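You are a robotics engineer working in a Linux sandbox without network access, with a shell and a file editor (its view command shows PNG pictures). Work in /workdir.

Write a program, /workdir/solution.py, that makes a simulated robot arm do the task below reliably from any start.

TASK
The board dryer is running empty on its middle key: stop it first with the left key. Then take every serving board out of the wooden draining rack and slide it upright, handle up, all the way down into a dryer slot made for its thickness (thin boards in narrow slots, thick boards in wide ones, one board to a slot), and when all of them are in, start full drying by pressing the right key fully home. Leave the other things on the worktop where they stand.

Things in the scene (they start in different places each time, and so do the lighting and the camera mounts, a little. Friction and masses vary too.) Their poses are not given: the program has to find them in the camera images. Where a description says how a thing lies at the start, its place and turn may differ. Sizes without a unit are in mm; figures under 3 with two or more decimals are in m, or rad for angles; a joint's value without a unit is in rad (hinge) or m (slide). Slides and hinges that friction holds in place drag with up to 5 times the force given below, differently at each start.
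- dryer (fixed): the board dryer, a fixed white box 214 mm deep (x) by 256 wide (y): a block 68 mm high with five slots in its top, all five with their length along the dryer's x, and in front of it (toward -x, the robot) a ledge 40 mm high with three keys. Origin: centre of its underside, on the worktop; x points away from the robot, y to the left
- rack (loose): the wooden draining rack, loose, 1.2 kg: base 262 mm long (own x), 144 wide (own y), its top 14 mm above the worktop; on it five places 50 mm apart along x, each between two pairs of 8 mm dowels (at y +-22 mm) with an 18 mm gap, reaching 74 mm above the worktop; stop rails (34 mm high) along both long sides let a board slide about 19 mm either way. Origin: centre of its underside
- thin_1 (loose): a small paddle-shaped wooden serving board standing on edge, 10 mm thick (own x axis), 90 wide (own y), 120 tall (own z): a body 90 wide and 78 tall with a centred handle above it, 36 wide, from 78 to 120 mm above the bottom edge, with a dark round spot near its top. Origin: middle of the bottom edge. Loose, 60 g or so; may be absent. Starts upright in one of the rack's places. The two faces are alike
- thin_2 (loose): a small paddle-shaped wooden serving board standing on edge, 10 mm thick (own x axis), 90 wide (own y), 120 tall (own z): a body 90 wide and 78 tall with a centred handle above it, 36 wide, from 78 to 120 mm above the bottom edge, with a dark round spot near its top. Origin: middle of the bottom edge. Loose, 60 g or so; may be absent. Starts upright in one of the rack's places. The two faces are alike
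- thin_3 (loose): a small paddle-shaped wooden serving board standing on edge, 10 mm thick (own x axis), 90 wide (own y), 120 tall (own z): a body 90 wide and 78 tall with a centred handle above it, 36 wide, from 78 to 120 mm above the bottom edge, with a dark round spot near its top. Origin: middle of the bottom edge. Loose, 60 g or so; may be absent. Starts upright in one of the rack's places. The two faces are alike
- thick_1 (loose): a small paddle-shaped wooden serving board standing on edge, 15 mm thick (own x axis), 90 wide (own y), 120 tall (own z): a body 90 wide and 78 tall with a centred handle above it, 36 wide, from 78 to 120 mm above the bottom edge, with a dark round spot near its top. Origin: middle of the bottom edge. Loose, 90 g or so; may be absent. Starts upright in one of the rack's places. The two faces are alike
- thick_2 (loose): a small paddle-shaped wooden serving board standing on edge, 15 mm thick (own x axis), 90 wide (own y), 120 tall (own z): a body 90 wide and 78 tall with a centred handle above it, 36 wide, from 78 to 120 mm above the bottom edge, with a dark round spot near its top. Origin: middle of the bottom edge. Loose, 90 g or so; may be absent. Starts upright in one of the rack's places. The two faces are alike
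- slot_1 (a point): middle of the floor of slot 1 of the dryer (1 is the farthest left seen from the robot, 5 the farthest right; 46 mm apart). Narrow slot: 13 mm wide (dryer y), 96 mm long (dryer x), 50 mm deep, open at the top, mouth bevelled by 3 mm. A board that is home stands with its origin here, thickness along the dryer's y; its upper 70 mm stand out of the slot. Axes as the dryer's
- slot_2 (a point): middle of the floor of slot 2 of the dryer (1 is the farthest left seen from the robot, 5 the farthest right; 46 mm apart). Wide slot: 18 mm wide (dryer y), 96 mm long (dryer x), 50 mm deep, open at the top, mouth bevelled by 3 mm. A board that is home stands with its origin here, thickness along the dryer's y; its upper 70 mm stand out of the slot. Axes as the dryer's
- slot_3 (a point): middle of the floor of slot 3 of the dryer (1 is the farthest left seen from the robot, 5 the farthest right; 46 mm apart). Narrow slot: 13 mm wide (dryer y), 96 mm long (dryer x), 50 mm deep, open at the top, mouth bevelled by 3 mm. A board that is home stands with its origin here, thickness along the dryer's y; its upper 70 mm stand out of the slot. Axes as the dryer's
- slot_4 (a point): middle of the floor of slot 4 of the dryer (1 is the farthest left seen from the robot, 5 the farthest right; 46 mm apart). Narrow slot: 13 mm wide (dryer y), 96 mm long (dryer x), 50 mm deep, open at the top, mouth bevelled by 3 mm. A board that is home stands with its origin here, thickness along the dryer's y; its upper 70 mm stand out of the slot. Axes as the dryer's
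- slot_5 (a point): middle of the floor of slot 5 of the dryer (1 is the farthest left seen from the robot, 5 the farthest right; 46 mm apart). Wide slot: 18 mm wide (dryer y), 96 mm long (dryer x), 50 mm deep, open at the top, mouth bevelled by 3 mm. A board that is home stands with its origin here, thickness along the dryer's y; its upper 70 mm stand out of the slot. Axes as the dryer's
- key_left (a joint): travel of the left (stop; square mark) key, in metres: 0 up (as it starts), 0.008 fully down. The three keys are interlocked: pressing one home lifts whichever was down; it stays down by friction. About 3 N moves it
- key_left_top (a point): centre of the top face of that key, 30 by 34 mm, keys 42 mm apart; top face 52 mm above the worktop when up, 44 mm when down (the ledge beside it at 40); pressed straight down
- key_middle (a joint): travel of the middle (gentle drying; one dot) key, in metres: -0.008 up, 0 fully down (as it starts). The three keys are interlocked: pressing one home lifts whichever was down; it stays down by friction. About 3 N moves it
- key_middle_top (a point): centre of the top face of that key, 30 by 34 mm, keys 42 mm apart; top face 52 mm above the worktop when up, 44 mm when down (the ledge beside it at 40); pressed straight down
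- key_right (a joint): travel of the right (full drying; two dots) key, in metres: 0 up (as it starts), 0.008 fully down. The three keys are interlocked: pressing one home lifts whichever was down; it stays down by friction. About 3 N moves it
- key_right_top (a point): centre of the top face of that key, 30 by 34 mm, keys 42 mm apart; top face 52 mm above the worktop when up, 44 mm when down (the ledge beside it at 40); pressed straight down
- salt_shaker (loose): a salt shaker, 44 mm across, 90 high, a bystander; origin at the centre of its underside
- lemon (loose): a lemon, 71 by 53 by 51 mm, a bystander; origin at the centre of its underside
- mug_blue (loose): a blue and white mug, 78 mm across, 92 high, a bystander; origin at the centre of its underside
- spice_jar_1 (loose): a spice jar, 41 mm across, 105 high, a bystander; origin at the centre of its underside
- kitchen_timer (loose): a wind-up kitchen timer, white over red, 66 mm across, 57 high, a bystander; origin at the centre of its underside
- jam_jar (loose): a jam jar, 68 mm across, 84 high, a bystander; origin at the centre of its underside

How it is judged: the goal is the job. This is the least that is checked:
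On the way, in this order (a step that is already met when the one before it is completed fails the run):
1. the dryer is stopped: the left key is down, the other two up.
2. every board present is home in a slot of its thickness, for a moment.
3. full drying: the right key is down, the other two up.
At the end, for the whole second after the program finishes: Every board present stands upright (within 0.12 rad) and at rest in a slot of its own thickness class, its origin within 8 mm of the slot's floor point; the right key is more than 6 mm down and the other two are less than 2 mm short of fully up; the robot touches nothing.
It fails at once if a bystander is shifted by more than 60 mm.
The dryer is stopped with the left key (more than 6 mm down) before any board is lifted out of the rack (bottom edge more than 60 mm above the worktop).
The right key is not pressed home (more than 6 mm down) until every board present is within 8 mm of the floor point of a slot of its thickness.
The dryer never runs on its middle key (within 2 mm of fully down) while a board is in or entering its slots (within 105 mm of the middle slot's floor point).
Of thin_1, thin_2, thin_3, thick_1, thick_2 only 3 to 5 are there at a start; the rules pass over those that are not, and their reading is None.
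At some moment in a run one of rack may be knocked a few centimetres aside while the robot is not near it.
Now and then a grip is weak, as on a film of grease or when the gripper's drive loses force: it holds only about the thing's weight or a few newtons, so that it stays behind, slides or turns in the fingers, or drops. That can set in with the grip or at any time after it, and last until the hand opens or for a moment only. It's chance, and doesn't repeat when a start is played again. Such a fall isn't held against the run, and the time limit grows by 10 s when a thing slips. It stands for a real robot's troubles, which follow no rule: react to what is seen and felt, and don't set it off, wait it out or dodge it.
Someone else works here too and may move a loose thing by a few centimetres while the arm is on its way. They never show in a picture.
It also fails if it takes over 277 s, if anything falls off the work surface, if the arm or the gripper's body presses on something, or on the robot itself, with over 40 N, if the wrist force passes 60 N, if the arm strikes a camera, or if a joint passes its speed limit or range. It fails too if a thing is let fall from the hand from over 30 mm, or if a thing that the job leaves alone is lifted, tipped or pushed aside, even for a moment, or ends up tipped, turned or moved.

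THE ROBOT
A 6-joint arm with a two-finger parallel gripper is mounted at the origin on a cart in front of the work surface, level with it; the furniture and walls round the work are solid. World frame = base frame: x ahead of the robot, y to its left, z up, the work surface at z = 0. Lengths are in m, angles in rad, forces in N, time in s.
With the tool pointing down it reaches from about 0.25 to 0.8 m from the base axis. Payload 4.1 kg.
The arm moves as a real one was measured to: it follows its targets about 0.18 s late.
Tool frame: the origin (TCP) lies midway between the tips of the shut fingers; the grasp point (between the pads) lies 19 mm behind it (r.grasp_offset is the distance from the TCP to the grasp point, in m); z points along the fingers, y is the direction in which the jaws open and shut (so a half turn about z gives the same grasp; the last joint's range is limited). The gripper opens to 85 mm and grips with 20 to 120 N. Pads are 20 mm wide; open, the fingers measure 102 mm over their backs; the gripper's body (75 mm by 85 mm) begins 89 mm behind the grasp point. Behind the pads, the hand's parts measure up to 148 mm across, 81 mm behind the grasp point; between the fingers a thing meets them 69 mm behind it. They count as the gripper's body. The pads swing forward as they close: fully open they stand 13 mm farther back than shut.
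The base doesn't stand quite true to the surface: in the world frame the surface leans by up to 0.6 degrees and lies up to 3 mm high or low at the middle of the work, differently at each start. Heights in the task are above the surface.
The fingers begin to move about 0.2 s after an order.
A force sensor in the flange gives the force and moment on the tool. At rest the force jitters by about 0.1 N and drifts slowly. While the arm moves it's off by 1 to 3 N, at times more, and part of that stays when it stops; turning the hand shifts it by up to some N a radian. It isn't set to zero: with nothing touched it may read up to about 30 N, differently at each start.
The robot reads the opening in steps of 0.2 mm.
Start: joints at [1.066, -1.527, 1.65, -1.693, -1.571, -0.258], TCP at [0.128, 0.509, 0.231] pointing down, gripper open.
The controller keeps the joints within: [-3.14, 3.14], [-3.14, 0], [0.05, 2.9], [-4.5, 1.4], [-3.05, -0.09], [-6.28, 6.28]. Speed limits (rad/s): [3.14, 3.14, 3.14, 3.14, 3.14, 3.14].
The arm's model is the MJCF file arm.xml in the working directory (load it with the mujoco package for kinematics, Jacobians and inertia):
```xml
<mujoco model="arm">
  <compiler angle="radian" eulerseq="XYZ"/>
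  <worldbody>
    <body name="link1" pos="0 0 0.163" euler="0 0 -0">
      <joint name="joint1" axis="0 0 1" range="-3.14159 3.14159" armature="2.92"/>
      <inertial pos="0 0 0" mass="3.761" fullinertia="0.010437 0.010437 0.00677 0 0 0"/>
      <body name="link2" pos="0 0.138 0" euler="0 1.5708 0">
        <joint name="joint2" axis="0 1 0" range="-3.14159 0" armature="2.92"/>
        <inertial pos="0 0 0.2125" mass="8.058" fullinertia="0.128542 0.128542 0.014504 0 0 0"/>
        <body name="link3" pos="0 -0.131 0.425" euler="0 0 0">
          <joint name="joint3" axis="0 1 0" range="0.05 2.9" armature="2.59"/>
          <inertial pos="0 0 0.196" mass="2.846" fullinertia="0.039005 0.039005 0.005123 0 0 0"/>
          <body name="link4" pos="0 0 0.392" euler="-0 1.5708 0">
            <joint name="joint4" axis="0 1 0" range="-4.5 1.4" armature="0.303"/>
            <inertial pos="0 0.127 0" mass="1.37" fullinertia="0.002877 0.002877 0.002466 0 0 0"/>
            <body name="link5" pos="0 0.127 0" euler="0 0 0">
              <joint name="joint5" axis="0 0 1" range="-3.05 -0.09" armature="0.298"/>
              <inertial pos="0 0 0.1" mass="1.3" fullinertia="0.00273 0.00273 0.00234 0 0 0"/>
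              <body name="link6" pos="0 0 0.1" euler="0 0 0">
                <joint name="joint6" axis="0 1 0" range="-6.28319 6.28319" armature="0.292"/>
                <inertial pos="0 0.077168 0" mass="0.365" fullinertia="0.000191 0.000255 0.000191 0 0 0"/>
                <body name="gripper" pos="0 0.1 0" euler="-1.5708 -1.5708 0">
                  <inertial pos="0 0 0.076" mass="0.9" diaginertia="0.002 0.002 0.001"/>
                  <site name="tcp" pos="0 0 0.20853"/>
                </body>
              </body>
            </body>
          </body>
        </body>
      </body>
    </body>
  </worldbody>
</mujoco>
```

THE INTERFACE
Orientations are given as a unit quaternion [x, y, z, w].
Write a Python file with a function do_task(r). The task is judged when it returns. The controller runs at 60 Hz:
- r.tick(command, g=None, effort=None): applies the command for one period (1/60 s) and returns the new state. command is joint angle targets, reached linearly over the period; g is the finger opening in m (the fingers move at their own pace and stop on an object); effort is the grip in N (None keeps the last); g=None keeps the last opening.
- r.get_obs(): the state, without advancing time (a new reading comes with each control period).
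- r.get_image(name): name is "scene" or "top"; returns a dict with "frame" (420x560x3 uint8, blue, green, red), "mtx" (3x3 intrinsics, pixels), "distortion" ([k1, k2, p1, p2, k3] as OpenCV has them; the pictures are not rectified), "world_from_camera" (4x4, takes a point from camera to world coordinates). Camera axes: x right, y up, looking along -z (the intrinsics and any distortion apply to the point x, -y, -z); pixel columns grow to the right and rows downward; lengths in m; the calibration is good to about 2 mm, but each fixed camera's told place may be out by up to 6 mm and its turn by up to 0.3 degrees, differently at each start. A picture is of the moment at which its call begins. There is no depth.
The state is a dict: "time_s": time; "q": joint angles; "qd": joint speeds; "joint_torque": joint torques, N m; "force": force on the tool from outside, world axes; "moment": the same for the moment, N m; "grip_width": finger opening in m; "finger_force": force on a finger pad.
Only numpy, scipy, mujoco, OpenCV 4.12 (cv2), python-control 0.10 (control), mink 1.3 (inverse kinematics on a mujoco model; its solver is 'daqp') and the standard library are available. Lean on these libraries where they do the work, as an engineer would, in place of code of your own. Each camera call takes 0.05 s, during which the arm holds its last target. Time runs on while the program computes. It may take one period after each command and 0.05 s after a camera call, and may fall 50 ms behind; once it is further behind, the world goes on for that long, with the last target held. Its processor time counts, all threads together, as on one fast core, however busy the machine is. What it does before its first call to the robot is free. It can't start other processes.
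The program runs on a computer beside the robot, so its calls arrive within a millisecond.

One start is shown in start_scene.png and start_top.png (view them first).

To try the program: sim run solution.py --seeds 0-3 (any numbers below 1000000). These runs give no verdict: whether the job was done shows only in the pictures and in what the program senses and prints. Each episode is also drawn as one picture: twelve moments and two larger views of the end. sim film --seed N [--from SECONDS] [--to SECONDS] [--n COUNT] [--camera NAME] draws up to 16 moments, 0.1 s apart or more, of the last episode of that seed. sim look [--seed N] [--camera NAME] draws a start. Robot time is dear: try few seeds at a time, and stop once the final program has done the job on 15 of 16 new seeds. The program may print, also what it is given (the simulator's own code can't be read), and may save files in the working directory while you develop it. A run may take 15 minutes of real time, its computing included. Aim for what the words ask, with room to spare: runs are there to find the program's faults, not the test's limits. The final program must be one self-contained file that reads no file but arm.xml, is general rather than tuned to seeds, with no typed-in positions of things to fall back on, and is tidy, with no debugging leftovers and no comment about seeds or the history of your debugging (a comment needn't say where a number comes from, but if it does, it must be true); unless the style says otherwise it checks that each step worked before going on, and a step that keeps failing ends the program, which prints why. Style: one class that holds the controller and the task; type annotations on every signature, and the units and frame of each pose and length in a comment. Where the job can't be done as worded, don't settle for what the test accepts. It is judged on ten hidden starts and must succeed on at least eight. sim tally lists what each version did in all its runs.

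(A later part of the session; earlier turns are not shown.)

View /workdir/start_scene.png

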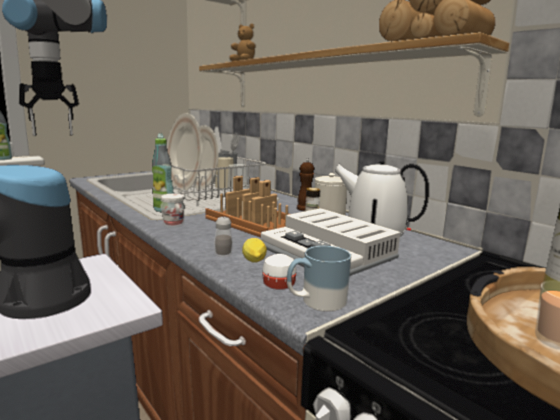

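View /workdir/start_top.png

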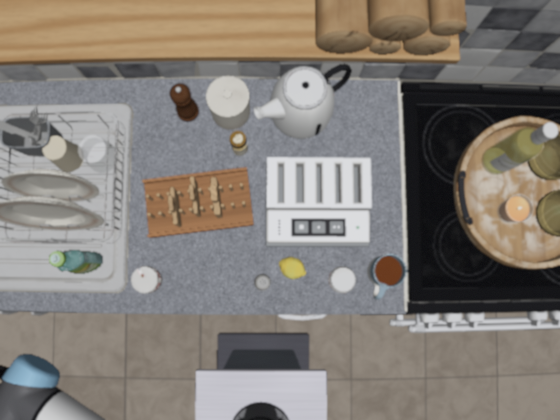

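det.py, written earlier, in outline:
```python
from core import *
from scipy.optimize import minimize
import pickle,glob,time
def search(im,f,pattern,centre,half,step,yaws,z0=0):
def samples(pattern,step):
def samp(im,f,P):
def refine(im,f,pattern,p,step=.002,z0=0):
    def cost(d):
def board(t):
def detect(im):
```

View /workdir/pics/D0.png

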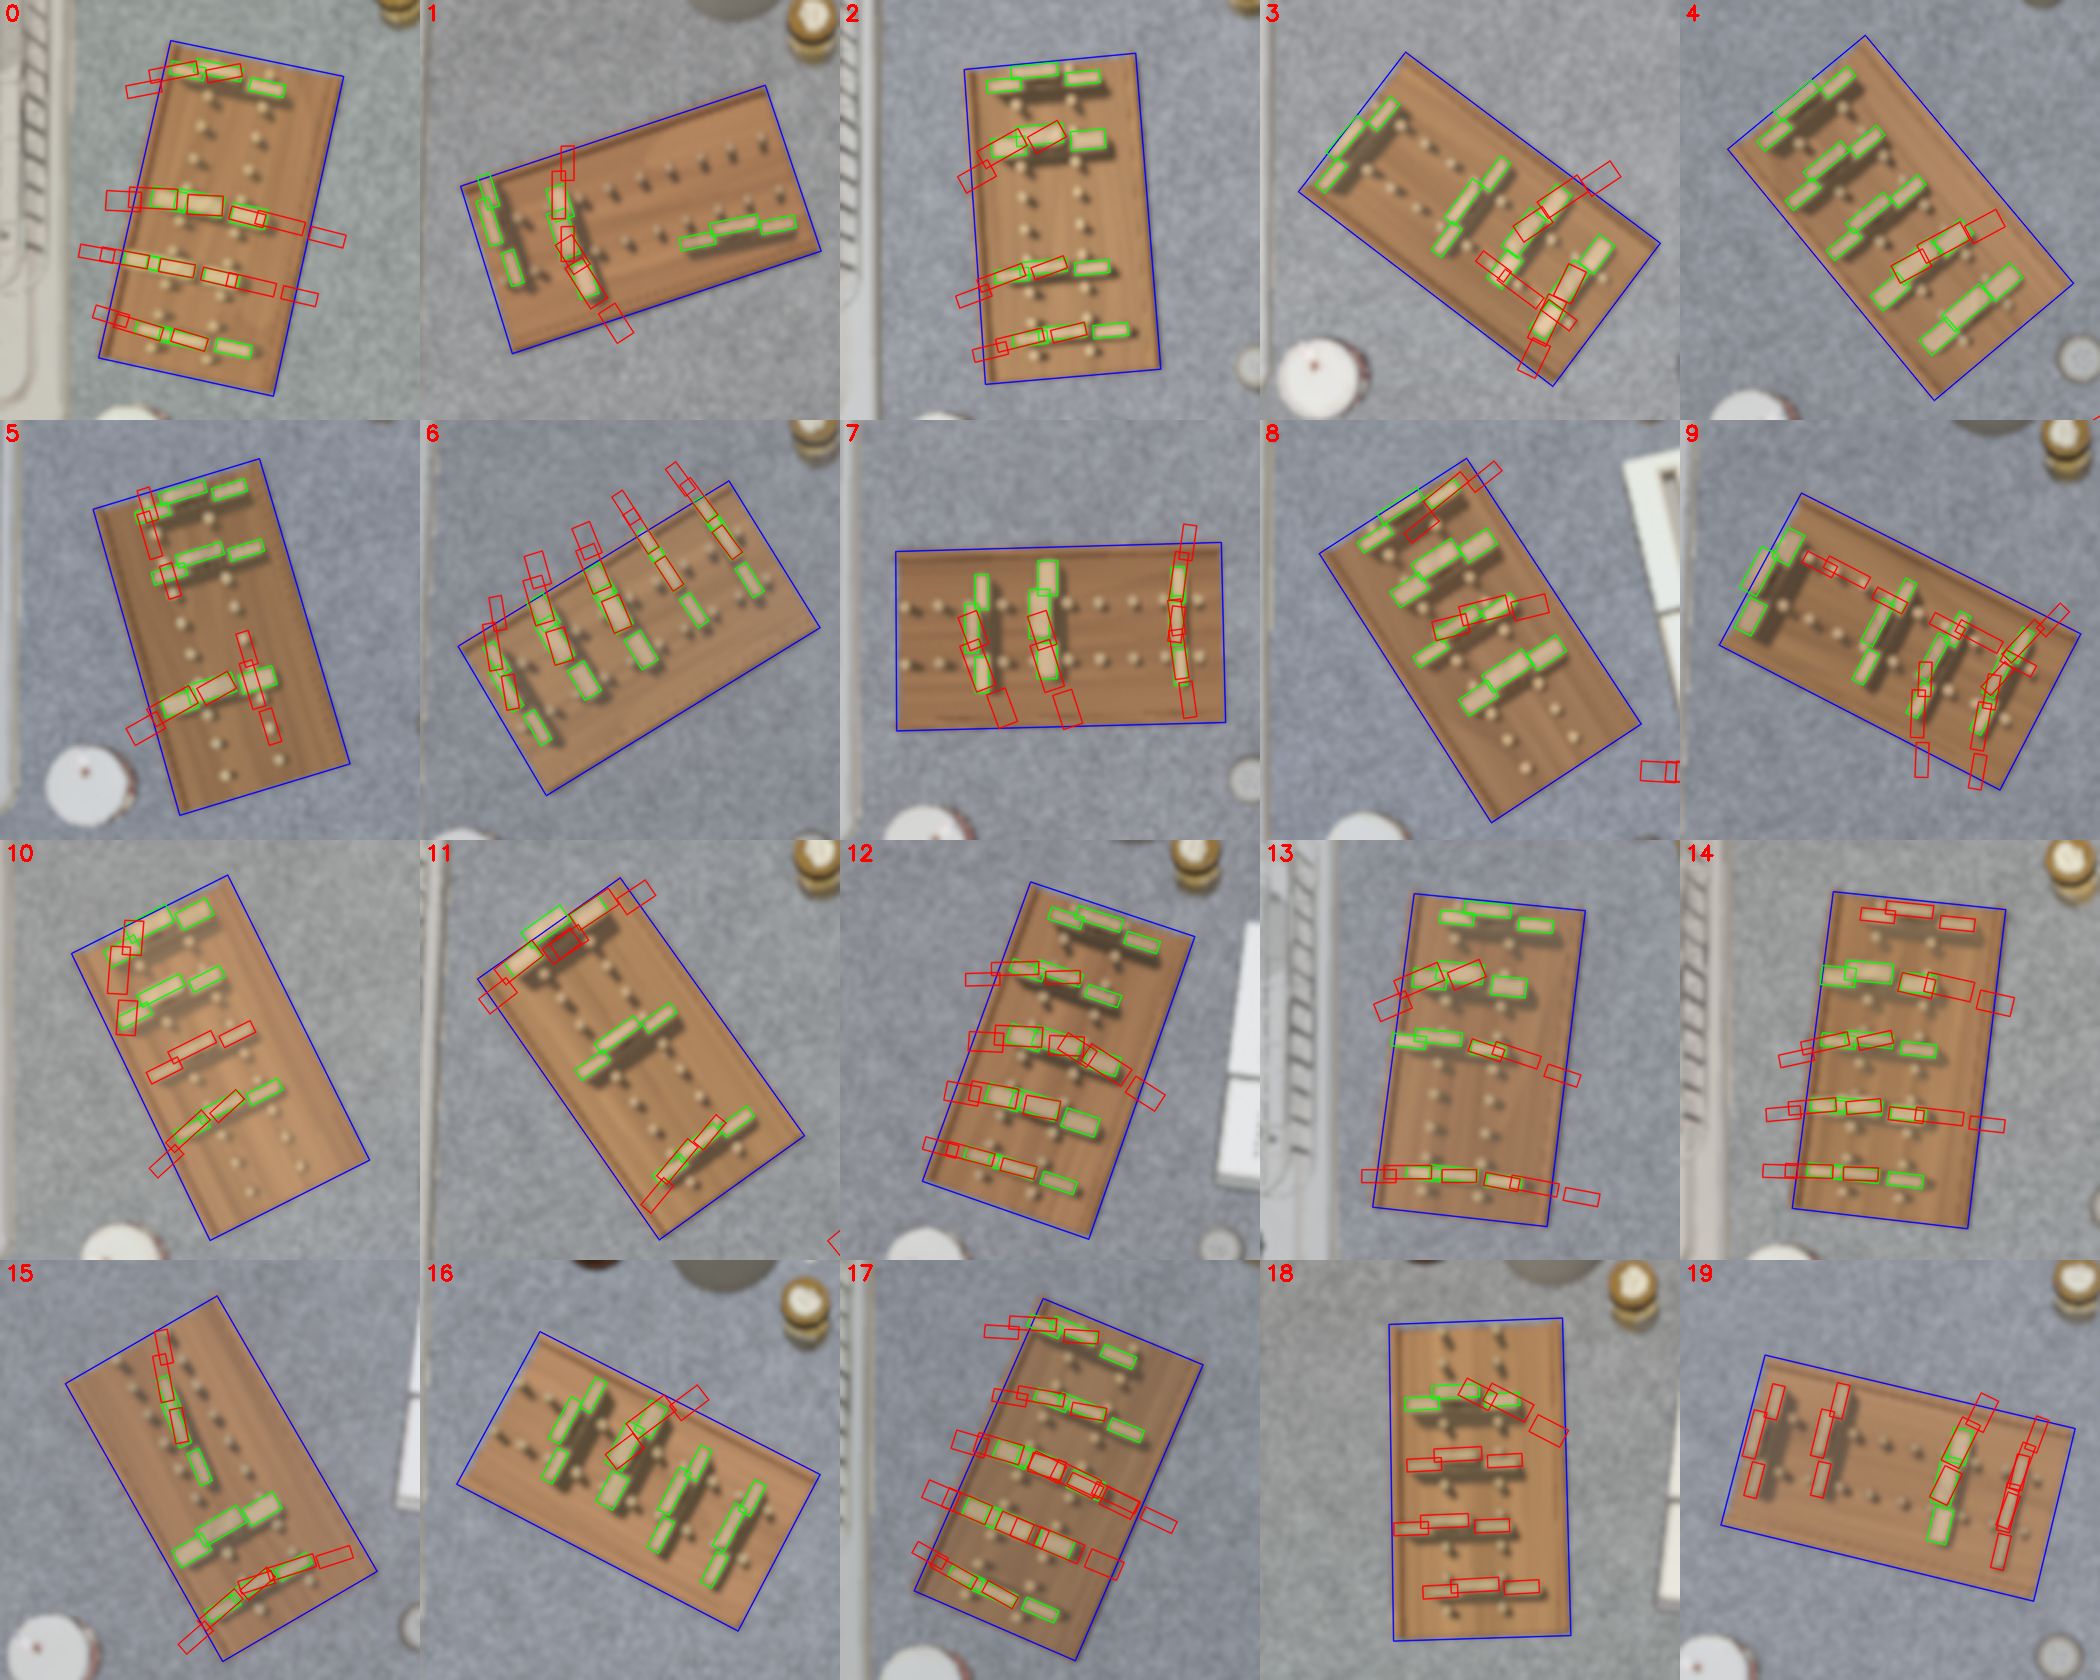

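```bash
cd /workdir; cat > col.py <<'E'
from det import *
ims=[pickle.load(open(f,'rb'))['top'][0] for f in sorted(glob.glob('data/g*.pkl'))]
ims+=[dict(ims[3],frame=cv2.imread(f'looks/t{s}.png')) for s in range(10,70)]
T=[];rows=[]
for k in (18,19,53,48,68,44,52,1,60,17):
    im=ims[k]; rk,bs,f,g=detect(im); I=im['frame'].astype(np.float32)+1
    P,_=samples([(0,0,.24,.12,.03,1)],.003); P=P@rotz(rk[2]).T+[*rk[:2],0]
    c0=np.array([np.median(samp(im,I[...,i],P)) for i in range(3)]); Lg=np.log(I/c0); b,g_,r=cv2.split(Lg)
    print(k,c0,[np.log(np.array([samp(im,I[...,i],np.r_[p[:2],.134][None])[0] for i in range(3)])/c0).round(2) for p,s,t in bs[:3]])
    c=project(im,np.r_[rk[:2],.06][None])[0].astype(int)-65; sl=np.s_[c[1]:c[1]+130,c[0]:c[0]+130]
    rows.append(np.vstack([cv2.resize(np.clip(x[sl]*170+60,0,255).astype(np.uint8),None,fx=1.55,fy=1.55) for x in (g_/.3,b/.4,(g_-r)/.15,(2*g_-r)/.45,(g_-.7*r-.3*b)/.07)]))
cv2.imwrite('pics/Z.png',np.hstack(rows))
E
python col.py
```

View /workdir/pics/Z.png

```text
18 [ 91.94733 133.14911 173.19241] [array([0.28, 0.2 , 0.05], dtype=float32), array([0.3 , 0.2 , 0.08], dtype=float32), array([0.3 , 0.21, 0.08], dtype=float32)]
19 [ 98.61276 131.4928  168.9859 ] [array([0.39, 0.29, 0.17], dtype=float32), array([0.41, 0.31, 0.19], dtype=float32), array([0.26, 0.18, 0.08], dtype=float32)]
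53 [ 89.523056 126.71422  168.63661 ] [array([0.37, 0.26, 0.12], dtype=float32), array([0.37, 0.27, 0.12], dtype=float32), array([0.26, 0.17, 0.06], dtype=float32)]
48 [101.      135.49815 175.70337] [array([0.31, 0.23, 0.07], dtype=float32), array([0.31, 0.23, 0.07], dtype=float32), array([0.21, 0.16, 0.02], dtype=float32)]
68 [ 95.03061 127.40164 166.     ] [array([0.28, 0.2 , 0.08], dtype=float32), array([0.3 , 0.22, 0.12], dtype=float32), array([0.3 , 0.21, 0.11], dtype=float32)]
44 [ 82.26503 115.71239 150.30786] [array([0.47, 0.35, 0.22], dtype=float32), array([0.47, 0.36, 0.23], dtype=float32), array([0.45, 0.35, 0.23], dtype=float32)]
52 [ 93.74562 134.46768 176.75705] [array([0.41, 0.3 , 0.16], dtype=float32), array([0.39, 0.28, 0.16], dtype=float32), array([0.38, 0.28, 0.15], dtype=float32)]
1 [ 88.84996 125.01763 168.5566 ] [array([0.46, 0.33, 0.2 ], dtype=float32), array([0.38, 0.27, 0.15], dtype=float32), array([0.38, 0.27, 0.15], dtype=float32)]
60 [ 92.8045 124.5278 158.    ] [array([0.33, 0.27, 0.14], dtype=float32), array([0.32, 0.26, 0.13], dtype=float32), array([0.33, 0.27, 0.14], dtype=float32)]
17 [ 86.001   113.64    143.90985] [array([0.44, 0.37, 0.26], dtype=float32), array([0.44, 0.38, 0.26], dtype=float32), array([0.41, 0.37, 0.26], dtype=float32)]
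```

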